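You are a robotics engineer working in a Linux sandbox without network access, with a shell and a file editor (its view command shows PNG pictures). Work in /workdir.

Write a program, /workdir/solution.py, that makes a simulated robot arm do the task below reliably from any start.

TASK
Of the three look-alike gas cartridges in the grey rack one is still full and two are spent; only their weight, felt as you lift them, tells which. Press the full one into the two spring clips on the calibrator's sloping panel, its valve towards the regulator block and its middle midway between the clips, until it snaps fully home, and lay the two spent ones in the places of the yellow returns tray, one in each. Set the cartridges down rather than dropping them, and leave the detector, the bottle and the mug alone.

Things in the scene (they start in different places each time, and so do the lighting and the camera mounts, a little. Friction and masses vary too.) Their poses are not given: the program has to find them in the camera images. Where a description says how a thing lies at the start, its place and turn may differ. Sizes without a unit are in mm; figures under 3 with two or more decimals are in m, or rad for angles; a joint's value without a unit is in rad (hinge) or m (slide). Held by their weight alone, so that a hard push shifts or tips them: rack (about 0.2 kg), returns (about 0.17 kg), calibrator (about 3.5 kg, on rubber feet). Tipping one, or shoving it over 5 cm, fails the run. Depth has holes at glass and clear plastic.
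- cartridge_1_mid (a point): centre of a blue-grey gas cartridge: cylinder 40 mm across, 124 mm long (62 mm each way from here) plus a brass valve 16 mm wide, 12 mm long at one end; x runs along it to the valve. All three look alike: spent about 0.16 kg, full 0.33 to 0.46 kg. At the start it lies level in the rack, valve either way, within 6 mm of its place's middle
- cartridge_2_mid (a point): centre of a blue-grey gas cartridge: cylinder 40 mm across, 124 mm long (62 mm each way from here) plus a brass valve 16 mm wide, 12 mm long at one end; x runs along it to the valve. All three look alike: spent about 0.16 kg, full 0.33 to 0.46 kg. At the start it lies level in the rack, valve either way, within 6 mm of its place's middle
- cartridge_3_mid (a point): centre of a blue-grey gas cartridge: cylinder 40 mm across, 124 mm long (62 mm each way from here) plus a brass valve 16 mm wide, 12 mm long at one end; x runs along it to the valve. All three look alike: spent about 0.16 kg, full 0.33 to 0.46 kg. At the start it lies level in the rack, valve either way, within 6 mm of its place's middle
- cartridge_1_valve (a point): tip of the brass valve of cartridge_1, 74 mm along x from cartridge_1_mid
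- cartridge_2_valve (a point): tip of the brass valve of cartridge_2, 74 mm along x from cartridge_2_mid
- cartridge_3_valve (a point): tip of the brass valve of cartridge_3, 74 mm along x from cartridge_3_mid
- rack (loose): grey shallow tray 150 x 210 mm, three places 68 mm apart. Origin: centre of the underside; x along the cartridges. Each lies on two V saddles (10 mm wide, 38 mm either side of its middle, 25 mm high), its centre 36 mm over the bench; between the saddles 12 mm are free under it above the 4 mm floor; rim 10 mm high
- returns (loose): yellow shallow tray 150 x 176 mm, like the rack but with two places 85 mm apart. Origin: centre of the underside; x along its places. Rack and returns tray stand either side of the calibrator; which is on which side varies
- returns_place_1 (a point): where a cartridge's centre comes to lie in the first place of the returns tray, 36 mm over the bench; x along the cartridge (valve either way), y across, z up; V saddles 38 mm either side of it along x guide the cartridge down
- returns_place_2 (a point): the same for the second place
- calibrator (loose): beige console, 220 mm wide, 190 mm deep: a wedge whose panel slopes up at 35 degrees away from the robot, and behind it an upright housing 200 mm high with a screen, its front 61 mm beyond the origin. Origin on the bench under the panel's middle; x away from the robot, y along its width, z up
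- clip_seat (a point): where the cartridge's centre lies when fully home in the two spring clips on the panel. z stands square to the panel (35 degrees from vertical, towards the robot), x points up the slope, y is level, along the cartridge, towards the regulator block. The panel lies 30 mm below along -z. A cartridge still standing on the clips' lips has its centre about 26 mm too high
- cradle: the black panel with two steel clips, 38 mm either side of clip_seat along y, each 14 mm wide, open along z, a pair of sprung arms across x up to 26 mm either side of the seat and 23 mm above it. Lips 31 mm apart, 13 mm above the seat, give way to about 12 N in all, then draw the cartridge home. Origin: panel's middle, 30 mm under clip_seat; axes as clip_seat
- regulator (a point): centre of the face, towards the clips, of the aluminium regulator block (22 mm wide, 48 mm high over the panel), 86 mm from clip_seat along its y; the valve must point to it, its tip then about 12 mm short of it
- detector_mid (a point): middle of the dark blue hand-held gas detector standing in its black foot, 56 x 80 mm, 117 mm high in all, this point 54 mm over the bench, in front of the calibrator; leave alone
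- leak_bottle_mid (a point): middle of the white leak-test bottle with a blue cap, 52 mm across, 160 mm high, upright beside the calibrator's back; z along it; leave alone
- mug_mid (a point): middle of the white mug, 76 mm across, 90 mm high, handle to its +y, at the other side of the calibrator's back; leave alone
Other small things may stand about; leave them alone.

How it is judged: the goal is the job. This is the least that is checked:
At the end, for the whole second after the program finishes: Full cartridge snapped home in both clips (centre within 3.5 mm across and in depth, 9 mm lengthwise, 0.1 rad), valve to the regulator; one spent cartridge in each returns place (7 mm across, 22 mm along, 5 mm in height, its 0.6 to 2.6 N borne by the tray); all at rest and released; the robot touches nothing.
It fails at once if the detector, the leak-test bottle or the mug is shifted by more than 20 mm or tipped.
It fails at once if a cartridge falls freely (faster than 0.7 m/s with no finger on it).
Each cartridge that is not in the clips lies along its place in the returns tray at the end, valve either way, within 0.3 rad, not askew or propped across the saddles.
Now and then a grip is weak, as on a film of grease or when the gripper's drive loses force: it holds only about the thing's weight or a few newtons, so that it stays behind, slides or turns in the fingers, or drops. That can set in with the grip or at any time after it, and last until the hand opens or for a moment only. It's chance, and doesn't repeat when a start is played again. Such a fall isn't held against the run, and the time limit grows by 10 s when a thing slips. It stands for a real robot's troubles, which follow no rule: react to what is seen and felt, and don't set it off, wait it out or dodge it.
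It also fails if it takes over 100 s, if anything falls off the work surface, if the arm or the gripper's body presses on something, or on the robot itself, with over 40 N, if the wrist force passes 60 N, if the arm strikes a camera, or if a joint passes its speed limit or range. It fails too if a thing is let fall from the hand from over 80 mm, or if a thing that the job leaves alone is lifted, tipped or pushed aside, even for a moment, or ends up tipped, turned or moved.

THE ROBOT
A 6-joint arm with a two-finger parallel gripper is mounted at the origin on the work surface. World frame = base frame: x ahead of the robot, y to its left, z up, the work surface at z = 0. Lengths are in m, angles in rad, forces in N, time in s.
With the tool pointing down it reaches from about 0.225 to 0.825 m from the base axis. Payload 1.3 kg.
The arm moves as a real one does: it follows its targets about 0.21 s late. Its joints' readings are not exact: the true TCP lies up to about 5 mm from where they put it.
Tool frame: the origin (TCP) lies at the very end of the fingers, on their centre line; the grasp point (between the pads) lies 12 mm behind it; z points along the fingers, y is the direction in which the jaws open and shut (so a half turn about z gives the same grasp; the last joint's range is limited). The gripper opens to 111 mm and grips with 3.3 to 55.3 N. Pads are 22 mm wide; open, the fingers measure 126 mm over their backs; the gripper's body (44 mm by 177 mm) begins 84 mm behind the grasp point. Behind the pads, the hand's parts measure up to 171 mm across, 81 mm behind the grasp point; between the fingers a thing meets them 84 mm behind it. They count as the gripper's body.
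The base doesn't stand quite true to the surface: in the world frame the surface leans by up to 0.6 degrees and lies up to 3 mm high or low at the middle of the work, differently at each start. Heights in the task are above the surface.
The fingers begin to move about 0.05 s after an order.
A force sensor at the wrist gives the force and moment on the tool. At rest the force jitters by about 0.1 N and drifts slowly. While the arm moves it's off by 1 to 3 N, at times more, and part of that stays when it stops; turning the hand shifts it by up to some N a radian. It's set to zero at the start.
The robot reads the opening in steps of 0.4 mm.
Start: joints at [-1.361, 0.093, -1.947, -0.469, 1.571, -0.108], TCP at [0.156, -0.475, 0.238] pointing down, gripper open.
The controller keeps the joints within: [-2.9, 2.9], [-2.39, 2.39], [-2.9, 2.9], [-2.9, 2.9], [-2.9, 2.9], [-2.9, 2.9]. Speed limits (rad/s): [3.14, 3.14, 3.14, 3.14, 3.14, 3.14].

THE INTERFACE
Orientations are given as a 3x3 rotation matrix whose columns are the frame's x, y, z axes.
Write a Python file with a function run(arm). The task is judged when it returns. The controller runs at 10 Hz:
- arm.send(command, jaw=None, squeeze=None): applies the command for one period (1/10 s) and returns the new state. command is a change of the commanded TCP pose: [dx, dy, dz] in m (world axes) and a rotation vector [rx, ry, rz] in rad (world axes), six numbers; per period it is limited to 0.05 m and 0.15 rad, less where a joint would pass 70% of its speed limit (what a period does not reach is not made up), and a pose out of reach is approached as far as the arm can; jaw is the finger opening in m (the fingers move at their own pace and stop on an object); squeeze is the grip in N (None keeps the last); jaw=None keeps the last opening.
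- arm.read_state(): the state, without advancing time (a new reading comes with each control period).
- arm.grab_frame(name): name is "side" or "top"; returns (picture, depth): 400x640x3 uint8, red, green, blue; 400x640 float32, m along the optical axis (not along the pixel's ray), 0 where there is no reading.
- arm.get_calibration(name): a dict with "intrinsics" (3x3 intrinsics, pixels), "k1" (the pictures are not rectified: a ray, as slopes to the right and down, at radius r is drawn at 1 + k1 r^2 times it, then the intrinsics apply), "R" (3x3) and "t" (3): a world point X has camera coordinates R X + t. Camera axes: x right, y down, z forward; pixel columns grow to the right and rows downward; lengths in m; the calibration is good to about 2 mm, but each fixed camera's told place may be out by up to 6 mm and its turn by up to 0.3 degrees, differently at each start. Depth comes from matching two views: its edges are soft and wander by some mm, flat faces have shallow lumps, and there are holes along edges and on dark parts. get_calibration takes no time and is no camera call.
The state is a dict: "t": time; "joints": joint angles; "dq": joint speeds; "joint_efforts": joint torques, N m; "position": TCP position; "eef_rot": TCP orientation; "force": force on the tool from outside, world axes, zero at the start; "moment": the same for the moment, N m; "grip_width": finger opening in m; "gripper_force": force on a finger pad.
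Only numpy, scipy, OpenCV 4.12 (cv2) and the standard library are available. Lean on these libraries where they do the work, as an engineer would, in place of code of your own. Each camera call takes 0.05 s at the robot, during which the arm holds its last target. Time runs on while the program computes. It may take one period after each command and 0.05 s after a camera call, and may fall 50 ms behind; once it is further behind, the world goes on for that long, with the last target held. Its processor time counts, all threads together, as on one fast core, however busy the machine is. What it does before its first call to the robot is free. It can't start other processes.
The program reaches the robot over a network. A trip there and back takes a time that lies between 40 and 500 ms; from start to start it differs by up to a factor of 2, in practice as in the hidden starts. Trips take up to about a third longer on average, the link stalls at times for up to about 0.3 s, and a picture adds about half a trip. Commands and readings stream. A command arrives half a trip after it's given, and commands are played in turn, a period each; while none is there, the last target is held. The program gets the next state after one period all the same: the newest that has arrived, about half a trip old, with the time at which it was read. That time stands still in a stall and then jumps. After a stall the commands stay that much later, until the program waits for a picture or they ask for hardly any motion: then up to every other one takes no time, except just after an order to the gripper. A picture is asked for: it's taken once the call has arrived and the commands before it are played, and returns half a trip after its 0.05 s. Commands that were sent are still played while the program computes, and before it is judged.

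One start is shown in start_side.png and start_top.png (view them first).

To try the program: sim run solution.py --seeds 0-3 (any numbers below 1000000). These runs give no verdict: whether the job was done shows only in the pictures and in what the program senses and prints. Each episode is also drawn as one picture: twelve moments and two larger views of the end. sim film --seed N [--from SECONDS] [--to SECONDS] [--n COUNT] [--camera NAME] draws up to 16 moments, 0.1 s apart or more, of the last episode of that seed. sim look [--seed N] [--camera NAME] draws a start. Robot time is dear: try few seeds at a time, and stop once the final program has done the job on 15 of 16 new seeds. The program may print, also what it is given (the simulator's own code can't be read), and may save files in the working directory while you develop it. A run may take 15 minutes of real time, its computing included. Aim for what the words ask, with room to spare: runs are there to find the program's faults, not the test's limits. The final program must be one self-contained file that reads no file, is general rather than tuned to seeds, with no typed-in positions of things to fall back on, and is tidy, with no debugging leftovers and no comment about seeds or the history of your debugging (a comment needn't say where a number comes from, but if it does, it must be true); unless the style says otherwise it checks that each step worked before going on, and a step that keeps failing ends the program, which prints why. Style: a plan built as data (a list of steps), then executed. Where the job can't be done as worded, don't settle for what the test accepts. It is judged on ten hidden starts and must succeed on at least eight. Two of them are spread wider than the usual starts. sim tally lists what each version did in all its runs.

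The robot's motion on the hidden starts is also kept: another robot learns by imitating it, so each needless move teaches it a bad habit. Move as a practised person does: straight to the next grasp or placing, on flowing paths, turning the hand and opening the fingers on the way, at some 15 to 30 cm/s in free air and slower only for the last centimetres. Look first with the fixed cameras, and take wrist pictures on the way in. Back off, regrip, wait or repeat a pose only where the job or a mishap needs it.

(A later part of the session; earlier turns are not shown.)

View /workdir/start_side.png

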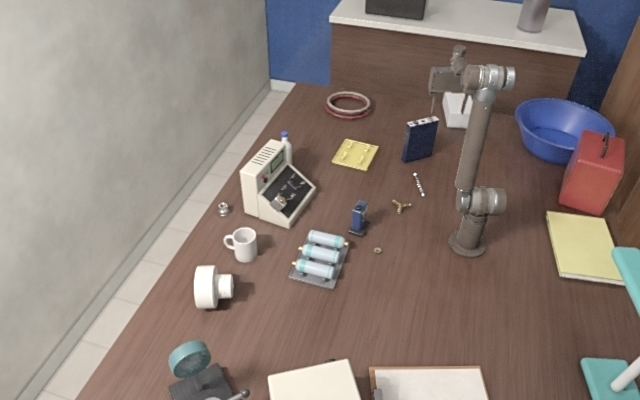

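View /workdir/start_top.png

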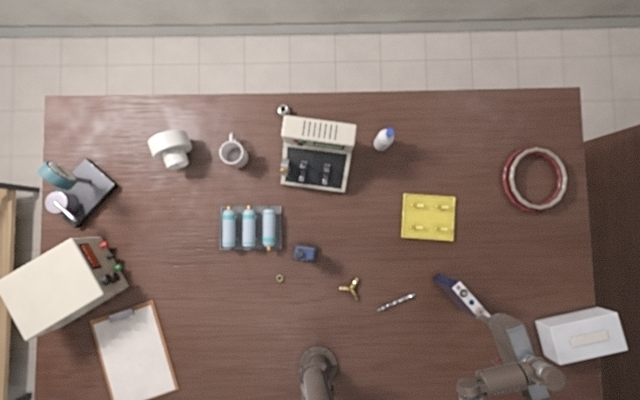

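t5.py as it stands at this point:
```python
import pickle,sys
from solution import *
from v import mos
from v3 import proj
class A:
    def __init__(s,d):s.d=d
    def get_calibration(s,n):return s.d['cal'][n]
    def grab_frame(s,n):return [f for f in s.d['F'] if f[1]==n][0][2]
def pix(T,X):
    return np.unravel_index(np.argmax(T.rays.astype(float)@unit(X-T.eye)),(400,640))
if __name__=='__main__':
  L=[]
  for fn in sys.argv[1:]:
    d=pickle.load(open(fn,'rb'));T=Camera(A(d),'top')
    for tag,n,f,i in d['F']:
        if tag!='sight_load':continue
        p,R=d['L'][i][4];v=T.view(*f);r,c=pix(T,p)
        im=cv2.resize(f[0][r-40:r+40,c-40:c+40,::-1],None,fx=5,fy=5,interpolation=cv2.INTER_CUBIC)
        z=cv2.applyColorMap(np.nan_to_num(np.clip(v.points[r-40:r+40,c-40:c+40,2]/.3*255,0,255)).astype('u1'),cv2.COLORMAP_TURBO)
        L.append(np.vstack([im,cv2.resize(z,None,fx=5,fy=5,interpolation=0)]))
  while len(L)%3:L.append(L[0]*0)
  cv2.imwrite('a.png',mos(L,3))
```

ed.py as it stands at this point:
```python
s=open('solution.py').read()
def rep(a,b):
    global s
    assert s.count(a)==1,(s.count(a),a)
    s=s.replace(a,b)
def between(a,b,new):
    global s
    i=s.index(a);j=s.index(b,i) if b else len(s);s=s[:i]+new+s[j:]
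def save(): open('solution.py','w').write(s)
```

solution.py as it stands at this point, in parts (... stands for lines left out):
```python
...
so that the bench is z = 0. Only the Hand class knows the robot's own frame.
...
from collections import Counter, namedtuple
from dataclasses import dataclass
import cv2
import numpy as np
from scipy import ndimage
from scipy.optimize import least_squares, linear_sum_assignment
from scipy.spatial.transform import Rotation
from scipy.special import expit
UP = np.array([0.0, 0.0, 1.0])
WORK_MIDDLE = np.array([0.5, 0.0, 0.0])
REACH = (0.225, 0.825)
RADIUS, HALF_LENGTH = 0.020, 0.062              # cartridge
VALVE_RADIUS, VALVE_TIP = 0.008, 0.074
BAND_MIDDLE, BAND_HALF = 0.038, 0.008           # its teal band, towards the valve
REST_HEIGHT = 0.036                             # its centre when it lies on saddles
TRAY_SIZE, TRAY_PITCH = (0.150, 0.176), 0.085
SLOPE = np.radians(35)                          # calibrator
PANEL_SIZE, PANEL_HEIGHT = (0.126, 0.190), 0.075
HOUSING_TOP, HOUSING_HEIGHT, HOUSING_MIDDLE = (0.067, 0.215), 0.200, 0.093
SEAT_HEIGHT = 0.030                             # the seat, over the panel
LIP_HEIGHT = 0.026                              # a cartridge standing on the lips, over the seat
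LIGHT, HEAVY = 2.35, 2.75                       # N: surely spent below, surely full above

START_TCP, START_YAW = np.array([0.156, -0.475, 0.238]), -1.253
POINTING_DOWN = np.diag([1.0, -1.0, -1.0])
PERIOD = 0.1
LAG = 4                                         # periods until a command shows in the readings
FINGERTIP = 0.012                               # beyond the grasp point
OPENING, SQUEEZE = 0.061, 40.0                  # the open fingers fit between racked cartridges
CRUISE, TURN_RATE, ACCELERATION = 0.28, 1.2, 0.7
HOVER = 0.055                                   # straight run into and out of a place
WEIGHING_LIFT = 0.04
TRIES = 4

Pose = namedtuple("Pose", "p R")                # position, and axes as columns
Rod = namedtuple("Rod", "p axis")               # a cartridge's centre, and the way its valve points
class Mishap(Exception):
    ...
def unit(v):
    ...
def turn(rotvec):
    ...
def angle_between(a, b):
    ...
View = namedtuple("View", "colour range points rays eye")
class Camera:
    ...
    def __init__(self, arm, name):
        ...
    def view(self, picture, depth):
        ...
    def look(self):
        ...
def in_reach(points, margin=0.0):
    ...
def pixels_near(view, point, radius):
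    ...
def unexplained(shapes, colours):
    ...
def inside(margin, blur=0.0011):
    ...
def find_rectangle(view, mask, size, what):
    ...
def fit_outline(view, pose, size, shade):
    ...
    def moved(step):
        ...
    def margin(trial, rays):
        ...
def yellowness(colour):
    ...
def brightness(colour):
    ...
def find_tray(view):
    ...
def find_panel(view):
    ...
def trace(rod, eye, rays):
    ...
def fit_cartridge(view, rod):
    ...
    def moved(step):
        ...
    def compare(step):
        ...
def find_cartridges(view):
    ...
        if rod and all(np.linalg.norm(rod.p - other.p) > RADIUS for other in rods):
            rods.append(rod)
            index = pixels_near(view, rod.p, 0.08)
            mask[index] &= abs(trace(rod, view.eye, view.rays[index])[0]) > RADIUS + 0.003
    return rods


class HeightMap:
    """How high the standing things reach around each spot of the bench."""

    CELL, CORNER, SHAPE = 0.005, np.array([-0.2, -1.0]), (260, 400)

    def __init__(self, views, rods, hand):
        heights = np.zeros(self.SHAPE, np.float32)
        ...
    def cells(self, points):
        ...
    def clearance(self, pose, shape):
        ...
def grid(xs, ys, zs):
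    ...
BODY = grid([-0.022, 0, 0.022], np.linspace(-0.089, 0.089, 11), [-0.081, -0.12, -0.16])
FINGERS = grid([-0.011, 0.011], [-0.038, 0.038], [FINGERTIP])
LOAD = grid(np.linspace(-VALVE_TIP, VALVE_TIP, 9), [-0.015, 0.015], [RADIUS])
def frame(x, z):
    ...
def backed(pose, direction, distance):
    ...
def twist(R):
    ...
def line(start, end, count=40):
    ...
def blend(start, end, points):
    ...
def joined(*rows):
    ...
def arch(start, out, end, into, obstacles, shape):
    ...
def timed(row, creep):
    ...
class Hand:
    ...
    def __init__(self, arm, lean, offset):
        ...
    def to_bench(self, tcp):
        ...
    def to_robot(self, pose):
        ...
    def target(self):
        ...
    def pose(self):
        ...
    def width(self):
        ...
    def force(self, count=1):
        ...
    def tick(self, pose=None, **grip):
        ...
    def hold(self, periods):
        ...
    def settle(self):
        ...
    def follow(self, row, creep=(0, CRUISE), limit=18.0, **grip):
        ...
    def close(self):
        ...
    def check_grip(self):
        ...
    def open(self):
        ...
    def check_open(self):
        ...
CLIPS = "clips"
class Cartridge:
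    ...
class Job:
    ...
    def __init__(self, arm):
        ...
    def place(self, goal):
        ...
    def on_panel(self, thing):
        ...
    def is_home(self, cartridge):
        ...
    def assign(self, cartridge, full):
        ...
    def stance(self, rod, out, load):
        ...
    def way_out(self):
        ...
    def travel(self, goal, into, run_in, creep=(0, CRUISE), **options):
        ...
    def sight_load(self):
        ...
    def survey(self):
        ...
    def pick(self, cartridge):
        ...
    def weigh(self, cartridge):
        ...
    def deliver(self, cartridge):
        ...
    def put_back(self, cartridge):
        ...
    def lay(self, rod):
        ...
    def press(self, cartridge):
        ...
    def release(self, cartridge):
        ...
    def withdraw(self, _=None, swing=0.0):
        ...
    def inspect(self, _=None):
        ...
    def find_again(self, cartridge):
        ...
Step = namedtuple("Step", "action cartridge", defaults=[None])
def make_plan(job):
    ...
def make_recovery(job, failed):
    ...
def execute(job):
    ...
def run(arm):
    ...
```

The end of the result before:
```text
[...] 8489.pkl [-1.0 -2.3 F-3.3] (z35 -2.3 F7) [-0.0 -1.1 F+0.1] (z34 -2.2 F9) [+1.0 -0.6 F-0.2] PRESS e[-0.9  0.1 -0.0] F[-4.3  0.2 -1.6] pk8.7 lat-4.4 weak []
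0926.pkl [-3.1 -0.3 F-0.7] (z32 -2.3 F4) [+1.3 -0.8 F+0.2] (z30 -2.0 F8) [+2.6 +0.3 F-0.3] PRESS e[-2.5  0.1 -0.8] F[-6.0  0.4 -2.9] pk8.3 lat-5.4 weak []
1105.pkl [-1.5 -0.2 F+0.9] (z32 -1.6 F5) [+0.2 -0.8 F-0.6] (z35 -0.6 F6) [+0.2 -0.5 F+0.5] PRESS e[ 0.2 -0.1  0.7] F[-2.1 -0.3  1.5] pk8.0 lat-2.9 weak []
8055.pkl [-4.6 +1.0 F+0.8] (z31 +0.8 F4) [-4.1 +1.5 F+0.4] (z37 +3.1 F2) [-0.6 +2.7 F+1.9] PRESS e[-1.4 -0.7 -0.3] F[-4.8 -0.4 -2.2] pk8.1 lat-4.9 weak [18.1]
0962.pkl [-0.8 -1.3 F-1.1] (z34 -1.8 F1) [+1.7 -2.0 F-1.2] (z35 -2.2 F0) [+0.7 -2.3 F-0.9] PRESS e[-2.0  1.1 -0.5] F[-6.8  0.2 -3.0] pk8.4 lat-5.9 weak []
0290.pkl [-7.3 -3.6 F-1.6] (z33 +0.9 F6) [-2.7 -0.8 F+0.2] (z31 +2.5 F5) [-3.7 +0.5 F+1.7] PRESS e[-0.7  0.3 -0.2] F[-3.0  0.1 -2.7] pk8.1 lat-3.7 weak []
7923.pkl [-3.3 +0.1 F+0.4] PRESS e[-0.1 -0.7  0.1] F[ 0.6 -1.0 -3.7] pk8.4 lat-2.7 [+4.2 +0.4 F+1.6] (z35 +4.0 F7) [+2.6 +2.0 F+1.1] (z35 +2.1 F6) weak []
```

```bash
cd /workdir; cat > t6.py <<'E'
from t5 import *
import glob
np.set_printoptions(precision=1,suppress=True,linewidth=220,floatmode='fixed',sign=' ')
L=[]
for fn in sorted(glob.glob('log/r*.pkl')):
    d=pickle.load(open(fn,'rb'));a=A(d);T=Camera(a,'top');S=Camera(a,'side')
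    rods=find_cartridges(T.first);gap=np.median([fit_cartridge(S.first,r).p-r.p for r in rods],0)
    offs=[d['L'][0][5]]+[d['L'][i+1][5] for tag,n,f,i in d['F'] if tag=='sight_load']
    print(fn[-8:],'ry %.2f'%rods[0].p[1],'rise',np.array([T.rise,S.rise])*1e3,'dlean',(T.lean-S.lean)[:2]*1e3,'gap',gap[:2]*1e3,'offy',np.array(offs)[:,1]*1e3,'offx',np.array(offs)[[0,-1],0]*1e3)
    if len(L)<8:
      for C in T,S:
        r,c=pix(C,START_TCP+.14*UP);r=min(r,355);v=C.first
        im=cv2.resize(v.colour[r-45:r+45,c-45:c+45,::-1].clip(0,255).astype('u1'),None,fx=4,fy=4,interpolation=cv2.INTER_CUBIC)
        z=cv2.applyColorMap(np.nan_to_num(np.clip((v.points[r-45:r+45,c-45:c+45,2]-.2)/.3*255,0,255)).astype('u1'),cv2.COLORMAP_TURBO)
        L.append(np.vstack([im,cv2.resize(z,None,fx=4,fy=4,interpolation=0)]))
cv2.imwrite('a.png',mos(L,4))
E
python3 t6.py
```

View /workdir/a.png

```text
9996.pkl ry -0.27 rise [ 0.7 -3.4] dlean [ 5.5 -2.1] gap [  3.0 -12.9] offy [ -6.3 -12.2  -7.3  -6.7] offx [ 1.4  4.6]
0892.pkl ry -0.39 rise [ 7.8 -4.5] dlean [-0.7 -4.1] gap [-6.1 -5.0] offy [-2.5 -3.4 -3.1 -3.9] offx [-3.0  1.2]
8489.pkl ry -0.37 rise [-3.1  5.6] dlean [ 0.6  1.6] gap [ 0.2  3.4] offy [ 1.7  3.9  4.0  4.0] offx [ 0.1  1.1]
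8747.pkl ry -0.31 rise [ 4.1  3.0] dlean [-1.5  1.7] gap [  7.2  13.0] offy [ 6.5 -4.2 -5.3 -4.6] offx [ 3.6 -2.8]
0926.pkl ry -0.23 rise [-1.8 -2.8] dlean [-3.4  0.8] gap [ 9.3 -0.2] offy [-0.1  0.2  0.9  0.0] offx [  4.6  10.1]
1105.pkl ry 0.42 rise [-2.7 -1.2] dlean [-1.5  0.5] gap [ 1.9  0.3] offy [ 0.1 -0.6  0.5  0.4] offx [ 0.9  1.5]
0962.pkl ry -0.27 rise [-2.0  3.5] dlean [-0.9 -3.5] gap [ 5.8  3.2] offy [ 1.6  1.4  1.4  1.0] offx [ 2.9  6.7]
8055.pkl ry 0.30 rise [  1.5  14.2] dlean [-4.4  2.4] gap [ 3.7  9.4] offy [  4.7   5.2  12.4  12.2] offx [ 1.8  5.8]
0290.pkl ry 0.21 rise [ 1.1  1.4] dlean [ 1.1 -1.5] gap [-4.0 -6.6] offy [-3.3  3.1  5.9  6.3] offx [-2.0  1.8]
7923.pkl ry 0.41 rise [ -1.8 -14.5] dlean [-4.6 -3.5] gap [-4.7 -0.1] offy [-0.0 11.8 11.7] offx [-2.3 -5.2]
```

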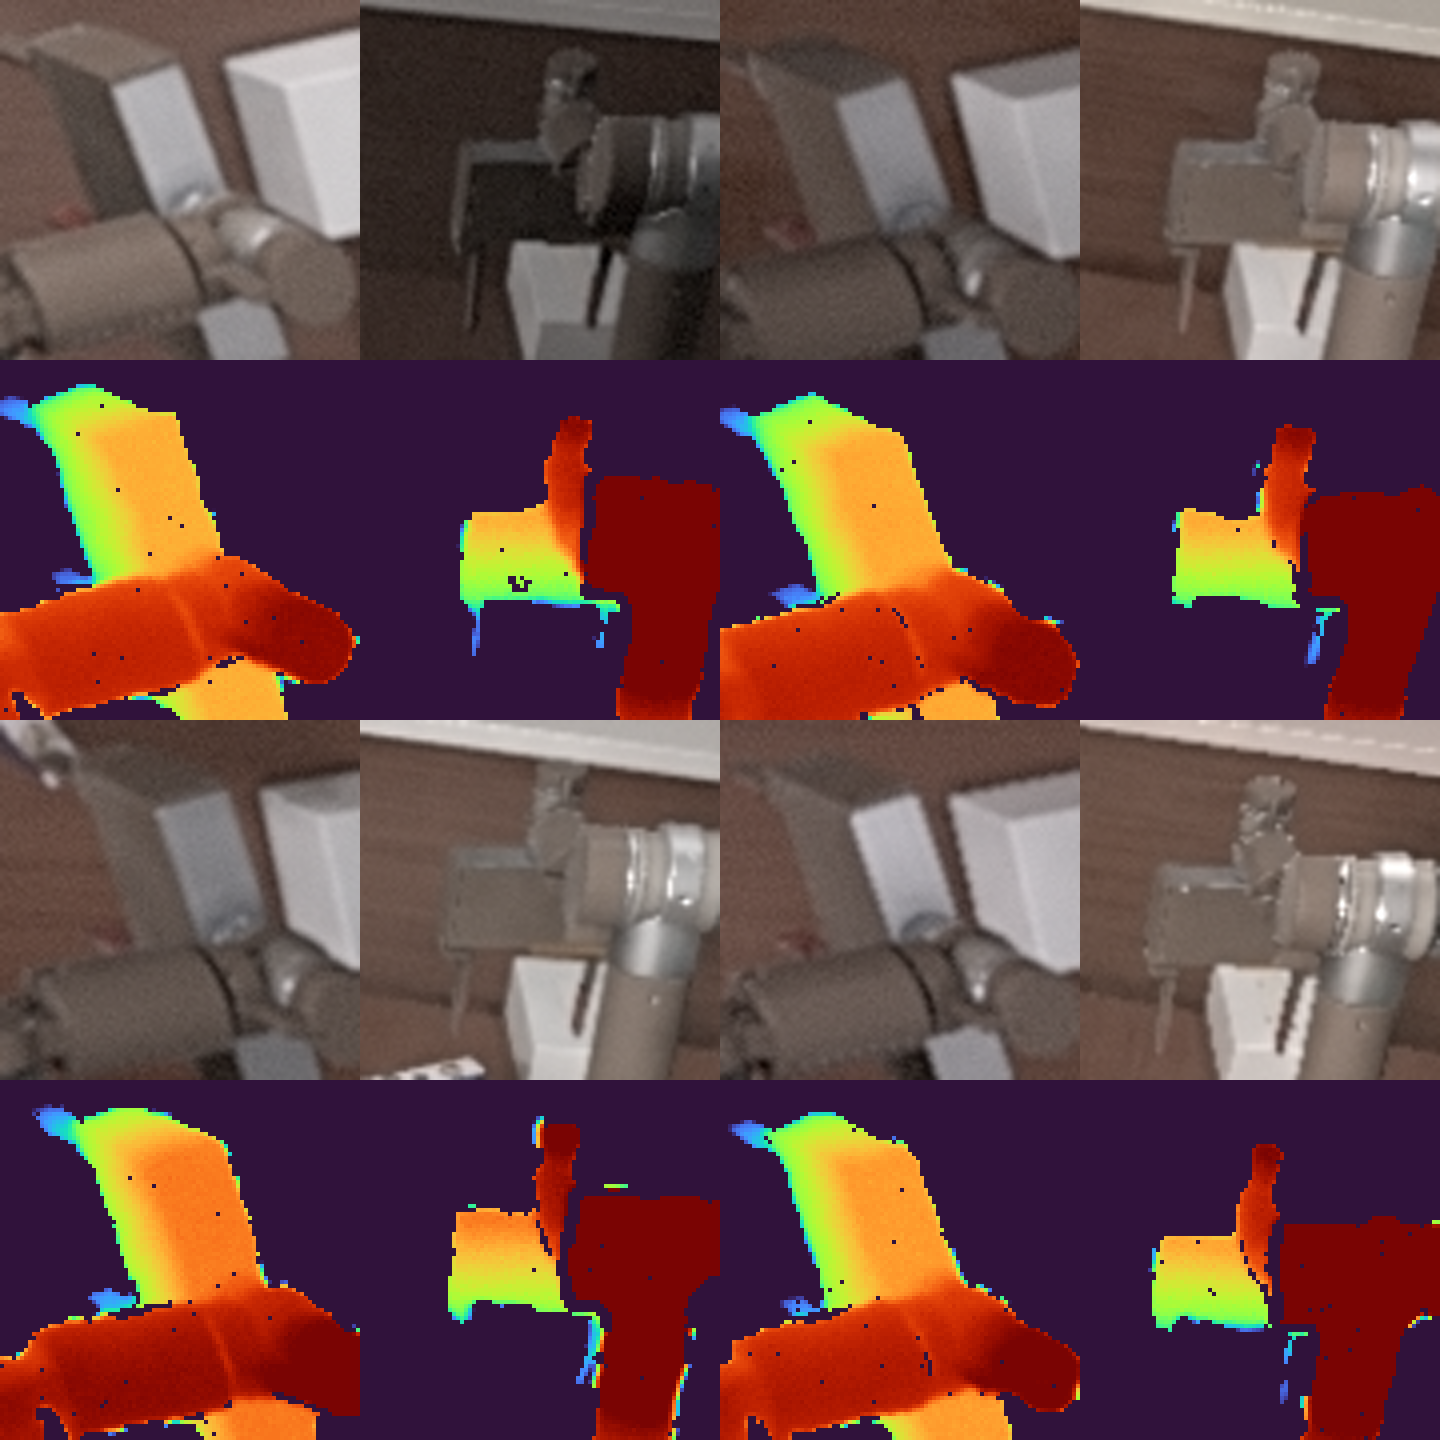

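```bash
cd /workdir; cat > t7.py <<'E'
from t5 import *
import glob
np.set_printoptions(precision=1,suppress=True,linewidth=220,floatmode='fixed',sign=' ')
X=[];PP=[]
for fn in sorted(glob.glob('log/r*.pkl')):
    d=pickle.load(open(fn,'rb'));a=A(d);T=Camera(a,'top');S=Camera(a,'side')
    rods=find_cartridges(T.first);gap=np.median([fit_cartridge(S.first,r).p-r.p for r in rods],0)
    offs=np.array([d['L'][0][5]]+[d['L'][i+1][5] for tag,n,f,i in d['F'] if tag=='sight_load'])
    a.read_state=lambda:d['L'][0][3];h=Hand(a,(T.lean+S.lean)/2,np.zeros(3));P=h.pose;o=[]
    for C in T,S:
        v=C.first;Q=(v.points[pixels_near(v,P.p-.12*P.R[:,2],.13)]-P.p)@P.R;Q=Q[np.isfinite(Q[:,0])]
        def sdf(t,Q):
            q=abs(Q-t@P.R-[0,0,-.122])-[.022,.0885,.038];return np.linalg.norm(np.maximum(q,0),axis=1)+np.minimum(q.max(1),0)
        t=np.zeros(3)
        for w in(.02,.008):
            U=Q[abs(sdf(t,Q))<w];t=least_squares(lambda t:sdf(t,U),t,loss='cauchy',f_scale=.002,x_scale=.002).x
        o.append(-t*1e3)
        if C is T:PP.append(Q-t@P.R)
    tr=np.array([offs[-1,0],np.mean(offs[1:,1])])*1e3
    print(fn[-8:],'true',tr,'old',offs[0]*1e3,'top',o[0],'side',o[1]+gap*1e3,'err',o[0][:2]-tr,(o[1]+gap*1e3)[:2]-tr)
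Q=np.vstack(PP);I=np.zeros((800,1600),'u1')
for k,(i,j) in enumerate(((0,2),(1,2))):
    u=(Q[:,i]*3000+400+800*k).astype(int).clip(0,1599);w=(Q[:,j]*3000+750).astype(int).clip(0,799);I[w,u]=255
cv2.imwrite('b.png',I)
E
python3 t7.py
```

View /workdir/b.png

```text
9996.pkl true [ 4.6 -8.7] old [ 1.4 -6.3 -0.4] top [ 3.3 -8.2 -9.8] side [13.0 -8.6 -4.3] err [-1.2  0.5] [ 8.4  0.1]
0892.pkl true [ 1.2 -3.5] old [-3.0 -2.5  0.5] top [-1.8 -2.2 -6.1] side [ 4.6 -6.6 -3.3] err [-3.0  1.3] [ 3.4 -3.1]
8489.pkl true [ 1.1  4.0] old [ 0.1  1.7  0.4] top [  1.8   4.0 -16.2] side [ 10.5   1.0 -13.6] err [ 0.7  0.0] [ 9.4 -3.0]
8747.pkl true [-2.8 -4.7] old [ 3.6  6.5  1.1] top [-3.2 -0.7 -8.6] side [ 3.4  0.2 -3.1] err [-0.3  4.0] [ 6.3  4.9]
0926.pkl true [ 10.1   0.4] old [ 4.6 -0.1 -0.7] top [ 8.0 -0.1 -7.9] side [10.2  1.5 -7.4] err [-2.1 -0.5] [ 0.1  1.1]
1105.pkl true [ 1.5  0.1] old [ 0.9  0.1 -0.6] top [  5.0  -1.6 -11.6] side [ 4.2 -1.9 -8.1] err [ 3.4 -1.8] [ 2.7 -2.0]
0962.pkl true [ 6.7  1.3] old [ 2.9  1.6  0.2] top [  3.9   6.7 -10.0] side [  5.5   0.5 -10.6] err [-2.7  5.3] [-1.2 -0.9]
8055.pkl true [ 5.8  9.9] old [ 1.8  4.7  2.4] top [ 4.4  5.2 -9.4] side [12.5 -5.1 -1.6] err [-1.4 -4.8] [  6.7 -15.0]
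0290.pkl true [ 1.8  5.1] old [-2.0 -3.3  0.4] top [  2.8   2.9 -11.3] side [ 6.1  2.6 -8.8] err [ 1.0 -2.2] [ 4.3 -2.5]
7923.pkl true [-5.2 11.8] old [-2.3 -0.0 -2.5] top [ -3.5  -1.4 -11.1] side [ -5.0  -3.1 -11.4] err [  1.7 -13.2] [  0.2 -14.9]
```

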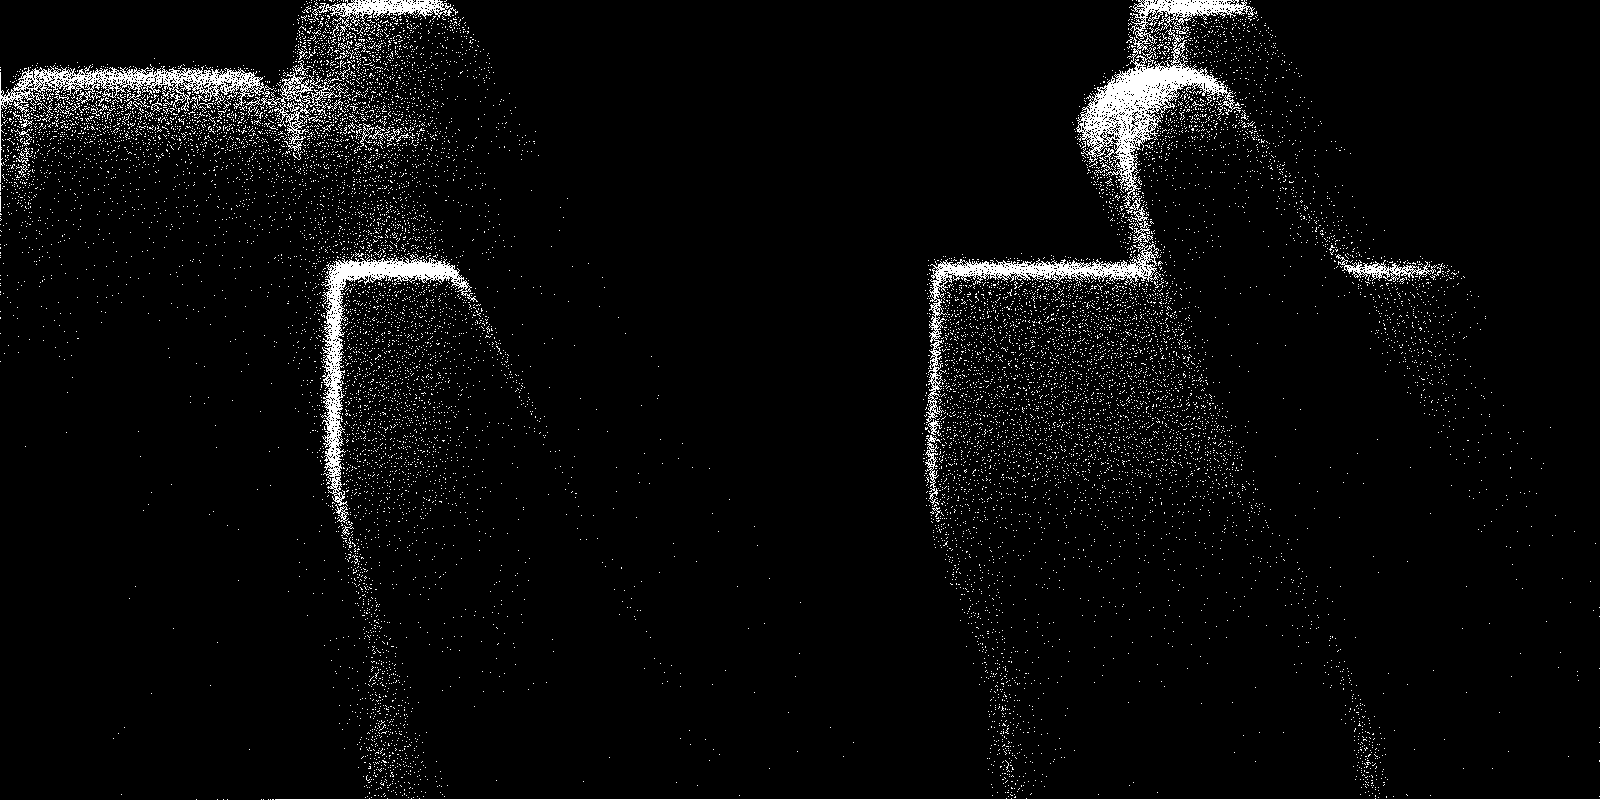

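```bash
cd /workdir; python3 - <<'E'
from ed import *
rep('''class HeightMap:''','''def fit_body(view, pose):
    """How far the gripper's body is seen from where pose puts it; None if it cannot be made out."""
    middle = pose.p - BODY_MIDDLE * pose.R[:, 2]
    points = view.points[pixels_near(view, middle, 0.13)] - middle

    def distance(shift, points):
        beyond = abs((points - shift) @ pose.R) - BODY_HALF
        return np.linalg.norm(np.maximum(beyond, 0), axis=1) + np.minimum(beyond.max(axis=1), 0)

    shift = np.zeros(3)
    for window in (0.025, 0.008):
        near = points[abs(distance(shift, points)) < window]
        if len(near) < 200:
            return None
        shift = least_squares(distance, shift, args=(near,), loss="cauchy", f_scale=0.002,
                              x_scale=0.002, max_nfev=20, ftol=1e-4).x
    return shift if np.linalg.norm(shift) < 0.025 else None


class HeightMap:''')
rep('''OPENING, SQ''','''BODY_HALF, BODY_MIDDLE = np.array([0.022, 0.0885, 0.043]), 0.127   # a box, this far behind it
OPENING, SQ''')
save()
E
cat > t8.py <<'E'
from t5 import *
import glob,time
np.set_printoptions(precision=1,suppress=True,linewidth=220,floatmode='fixed',sign=' ')
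for fn in sorted(glob.glob('log/r*.pkl')):
    d=pickle.load(open(fn,'rb'));a=A(d);T=Camera(a,'top');S=Camera(a,'side');print(fn)
    for tag,n,f,i in d['F']:
        if n!='top' or tag=='survey':continue
        a.read_state=lambda:d['L'][i][3];h=Hand(a,(T.lean+S.lean)/2,np.zeros(3));P=h.pose;v=T.view(*f)
        t=time.process_time();r=fit_body(v,P);t=time.process_time()-t
        r2=[fit_body(v,Pose(P.p+e,P.R)) for e in np.array([[.005,.006,-.01],[-.005,-.006,.008]])+r]
        print(f'  {tag:11}',P.p*1e3,-r*1e3,'cart',d['L'][i+1][5]*1e3 if tag=='sight_load' else '',[round(float(np.linalg.norm(x+e)*1e3),1) for x,e in zip(r2,np.array([[.005,.006,-.01],[-.005,-.006,.008]]))],round(t,3))
E
python3 t8.py
```

```text
log/r220119996.pkl
  init        [ 149.2 -470.6  236.3] [ 3.4 -8.4  0.2] cart  [0.0, 0.0] 0.011
  sight_load  [ 375.1 -347.6   75.1] [ 8.3 -9.2  0.3] cart [  1.2 -12.2  -0.4] [0.0, 0.0] 0.007
  release     [ 353.2  379.0   29.1] [ 5.8 -4.2 -1.9] cart  [0.0, 0.0] 0.006
  sight_load  [ 372.8 -286.4   74.3] [ 8.3 -8.7  0.3] cart [ 1.3 -7.3 -0.4] [0.0, 0.0] 0.006
  release     [ 354.9  299.5   28.0] [ 6.5 -6.4 -1.1] cart  [0.0, 0.3] 0.006
  sight_load  [ 594.3   15.0  144.6] [ 7.0 -3.9  1.5] cart [ 4.6 -6.7  1.9] [0.0, 0.1] 0.007
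  release     [ 630.6   17.4  103.8] [ 6.9 -4.4  1.1] cart  [0.0, 0.0] 0.006
log/r220120892.pkl
  init        [ 154.8 -468.9  242.3] [-1.7 -2.3  3.9] cart  [0.0, 0.0] 0.008
  sight_load  [ 461.7 -458.2   75.8] [ 2.6  0.0  3.3] cart [-2.9 -3.4  0.5] [0.0, 0.0] 0.005
  release     [ 493.8  262.1   31.4] [-4.8  2.5  1.5] cart  [0.0, 0.0] 0.006
  sight_load  [ 463.0 -391.4   75.1] [ 0.7  0.1  3.1] cart [-3.0 -3.1  0.5] [0.0, 0.0] 0.005
  release     [ 476.5  179.3   29.7] [-2.3  1.5  2.2] cart  [0.0, 0.0] 0.006
  sight_load  [607.5  -4.6 145.6] [-1.9  0.8  3.5] cart [ 1.2 -3.9  3.5] [0.0, 0.0] 0.006
  release     [647.3  -6.5 109.0] [-2.0  1.1  4.0] cart  [0.0, 0.0] 0.006
log/r220298489.pkl
  init        [ 161.5 -472.2  252.2] [ 1.9  4.0 -6.2] cart  [0.0, 0.0] 0.009
  sight_load  [ 470.2 -365.0   75.5] [ 0.9  6.0 -5.3] cart [ 0.4  3.9  0.4] [0.0, 0.2] 0.007
  release     [ 427.5  370.2   35.8] [ 1.0  4.9 -2.7] cart  [0.0, 0.0] 0.005
  sight_load  [ 479.6 -297.2   76.7] [ 1.9  5.7 -4.7] cart [ 0.4  4.0  0.4] [0.1, 0.0] 0.006
  release     [ 429.1  285.8   35.0] [ 2.0  4.5 -2.6] cart  [0.0, 0.0] 0.006
  sight_load  [568.9 -15.9 145.4] [ 2.7  7.8 -4.5] cart [ 1.1  4.0  0.9] [0.0, 0.0] 0.007
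  release     [604.7 -13.1 105.7] [ 2.8  7.9 -4.0] cart  [0.0, 0.2] 0.008
log/r220298747.pkl
  init        [ 158.1 -468.7  246.1] [-3.0 -0.8  1.4] cart  [0.0, 0.0] 0.008
  sight_load  [ 449.9 -435.3   76.0] [-3.7  1.0  0.0] cart [ 1.6 -4.2  1.1] [0.0, 0.0] 0.006
  release     [ 491.0  276.4   31.7] [-4.6  2.1 -1.2] cart  [0.1, 0.0] 0.007
  sight_load  [ 461.4 -371.5   76.8] [-4.6 -0.8 -0.1] cart [ 1.4 -5.3  1.1] [0.2, 0.0] 0.006
  sight_load  [587.8  -7.2 146.3] [-1.3  3.7 -1.3] cart [-2.8 -4.6 -1.9] [0.0, 0.0] 0.008
  release     [ 619.7    0.1  101.9] [-0.9  5.7 -1.6] cart  [0.0, 0.0] 0.008
  release     [ 473.1  193.7   30.1] [-3.5  3.0 -2.3] cart  [0.1, 0.0] 0.008
log/r220300926.pkl
  init        [ 150.2 -471.2  236.6] [ 8.1 -0.3  2.0] cart  [0.0, 0.0] 0.01
  sight_load  [ 468.0 -299.3   76.1] [ 7.2  2.5  2.9] cart [ 4.7  0.2 -0.7] [0.0, 0.0] 0.006
  release     [ 456.8  418.7   31.2] [ 2.9  3.2  1.5] cart  [0.2, 0.0] 0.005
  sight_load  [ 478.9 -233.0   74.3] [ 6.0  2.5  2.9] cart [ 4.8  0.9 -0.7] [0.0, 0.0] 0.006
  release     [ 454.0  335.7   29.4] [ 1.9  2.6  1.8] cart  [0.0, 0.0] 0.006
  sight_load  [ 628.8    9.6  144.3] [ 6.5  1.5  3.5] cart [ 10.1   0.0   3.1] [0.0, 0.0] 0.006
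  release     [ 669.3    3.9  109.0] [ 6.5  2.1  3.5] cart  [0.0, 0.0] 0.005
log/r220301105.pkl
  init        [ 156.0 -467.9  244.2] [ 5.0 -1.8 -1.7] cart  [0.0, 0.0] 0.008
  sight_load  [ 492.3  283.2   74.2] [-0.4 -0.5 -0.6] cart [ 0.8 -0.6 -0.6] [0.0, 0.1] 0.005
  release     [ 490.7 -292.0   31.5] [ 3.9  1.7 -0.7] cart  [0.0, 0.0] 0.005
  sight_load  [ 499.3  350.6   75.2] [ 1.5  3.9 -1.0] cart [ 1.0  0.5 -0.6] [0.0, 0.0] 0.005
  release     [ 501.8 -205.0   34.4] [ 4.8  5.5 -1.5] cart  [0.0, 0.0] 0.006
  sight_load  [ 618.7   22.7  144.5] [ 2.3  4.7 -0.6] cart [ 1.5  0.4 -0.2] [0.0, 0.0] 0.005
  release     [ 653.2   14.0  103.9] [ 3.1  2.0 -1.8] cart  [0.0, 0.0] 0.004
log/r220350962.pkl
  init        [ 160.2 -470.2  248.8] [ 4.0  6.6 -0.1] cart  [0.0, 0.0] 0.01
  sight_load  [ 557.1 -334.5   75.6] [ 2.5  3.7  1.0] cart [ 2.9  1.4  0.2] [0.0, 0.0] 0.005
  release     [ 513.3  400.6   34.5] [ 1.5  6.5  1.2] cart  [0.0, 0.0] 0.005
  sight_load  [ 552.7 -267.5   75.6] [ 2.3  3.9  1.2] cart [ 2.9  1.4  0.2] [0.0, 0.0] 0.005
  release     [ 505.5  316.0   35.8] [ 2.6  4.0  0.1] cart  [0.0, 0.0] 0.005
  sight_load  [ 607.4   23.7  145.4] [ 4.7  3.1  1.1] cart [ 6.7  1.0  2.9] [0.0, 0.0] 0.007
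  release     [ 646.5   24.1  108.1] [ 4.5  3.4  0.7] cart  [0.0, 0.0] 0.005
log/r220358055.pkl
  init        [ 151.8 -473.9  240.7] [ 4.4  5.0  0.6] cart  [0.0, 0.0] 0.008
  sight_load  [ 474.2  235.3   77.3] [ 4.5  5.0  3.7] cart [ 1.9  5.2  2.4] [0.0, 0.0] 0.007
  release     [ 458.0 -369.3   33.7] [ 5.0  4.3  0.0] cart  [0.0, 0.0] 0.005
  sight_load  [ 468.8  305.0   77.9] [ 5.8  6.5  2.7] cart [  2.4  12.4   2.4] [0.0, 0.1] 0.006
  release     [ 443.3 -277.7   39.7] [ 5.0  4.7  1.1] cart  [0.0, 0.0] 0.005
  sight_load  [ 599.7    4.0  147.4] [ 6.1  1.6  2.6] cart [  5.8  12.2   4.7] [0.0, 3.0] 0.006
  release     [639.8 -10.1 107.5] [ 5.7  1.6  0.6] cart  [0.0, 0.0] 0.006
log/r220360290.pkl
  init        [ 153.2 -473.7  240.2] [ 2.8  2.7 -1.3] cart  [0.0, 0.0] 0.008
  sight_load  [ 407.8  201.7   75.7] [ 0.5  5.0 -1.1] cart [-1.7  3.1 -0.8] [0.0, 0.0] 0.005
  release     [ 349.9 -380.5   32.7] [ 4.0  1.0 -2.0] cart  [0.0, 0.0] 0.006
  sight_load  [ 415.2  273.3   74.5] [ 1.1  4.6 -0.3] cart [-1.4  5.9 -0.8] [0.0, 0.0] 0.006
  release     [ 356.7 -292.5   30.2] [ 3.4  3.5 -2.6] cart  [0.0, 0.0] 0.005
  sight_load  [ 583.6   19.7  144.1] [ 3.0  6.7  0.2] cart [ 1.8  6.3  1.5] [0.0, 0.1] 0.006
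  release     [ 622.1   23.6  106.6] [ 3.1  6.3 -0.5] cart  [0.0, 0.0] 0.007
log/r220367923.pkl
  init        [ 150.7 -474.3  239.3] [-3.5 -1.6 -1.1] cart  [0.0, 0.0] 0.009
  sight_load  [ 557.7  278.4   72.5] [-8.6  1.1 -0.5] cart [-4.2 11.8 -2.5] [0.0, 0.0] 0.006
  sight_load  [ 625.8    1.5  142.7] [-4.5 -0.3 -2.0] cart [-5.2 11.7 -3.1] [0.1, 0.2] 0.005
  release     [657.0  -3.0 102.7] [-3.1  3.7 -0.1] cart  [0.0, 0.0] 0.005
  release     [ 474.1 -314.8   32.1] [-5.2 -2.2 -0.6] cart  [0.0, 0.0] 0.005
  release     [ 488.5 -231.1   31.6] [-6.1 -0.5 -1.7] cart  [0.0, 0.0] 0.006
```

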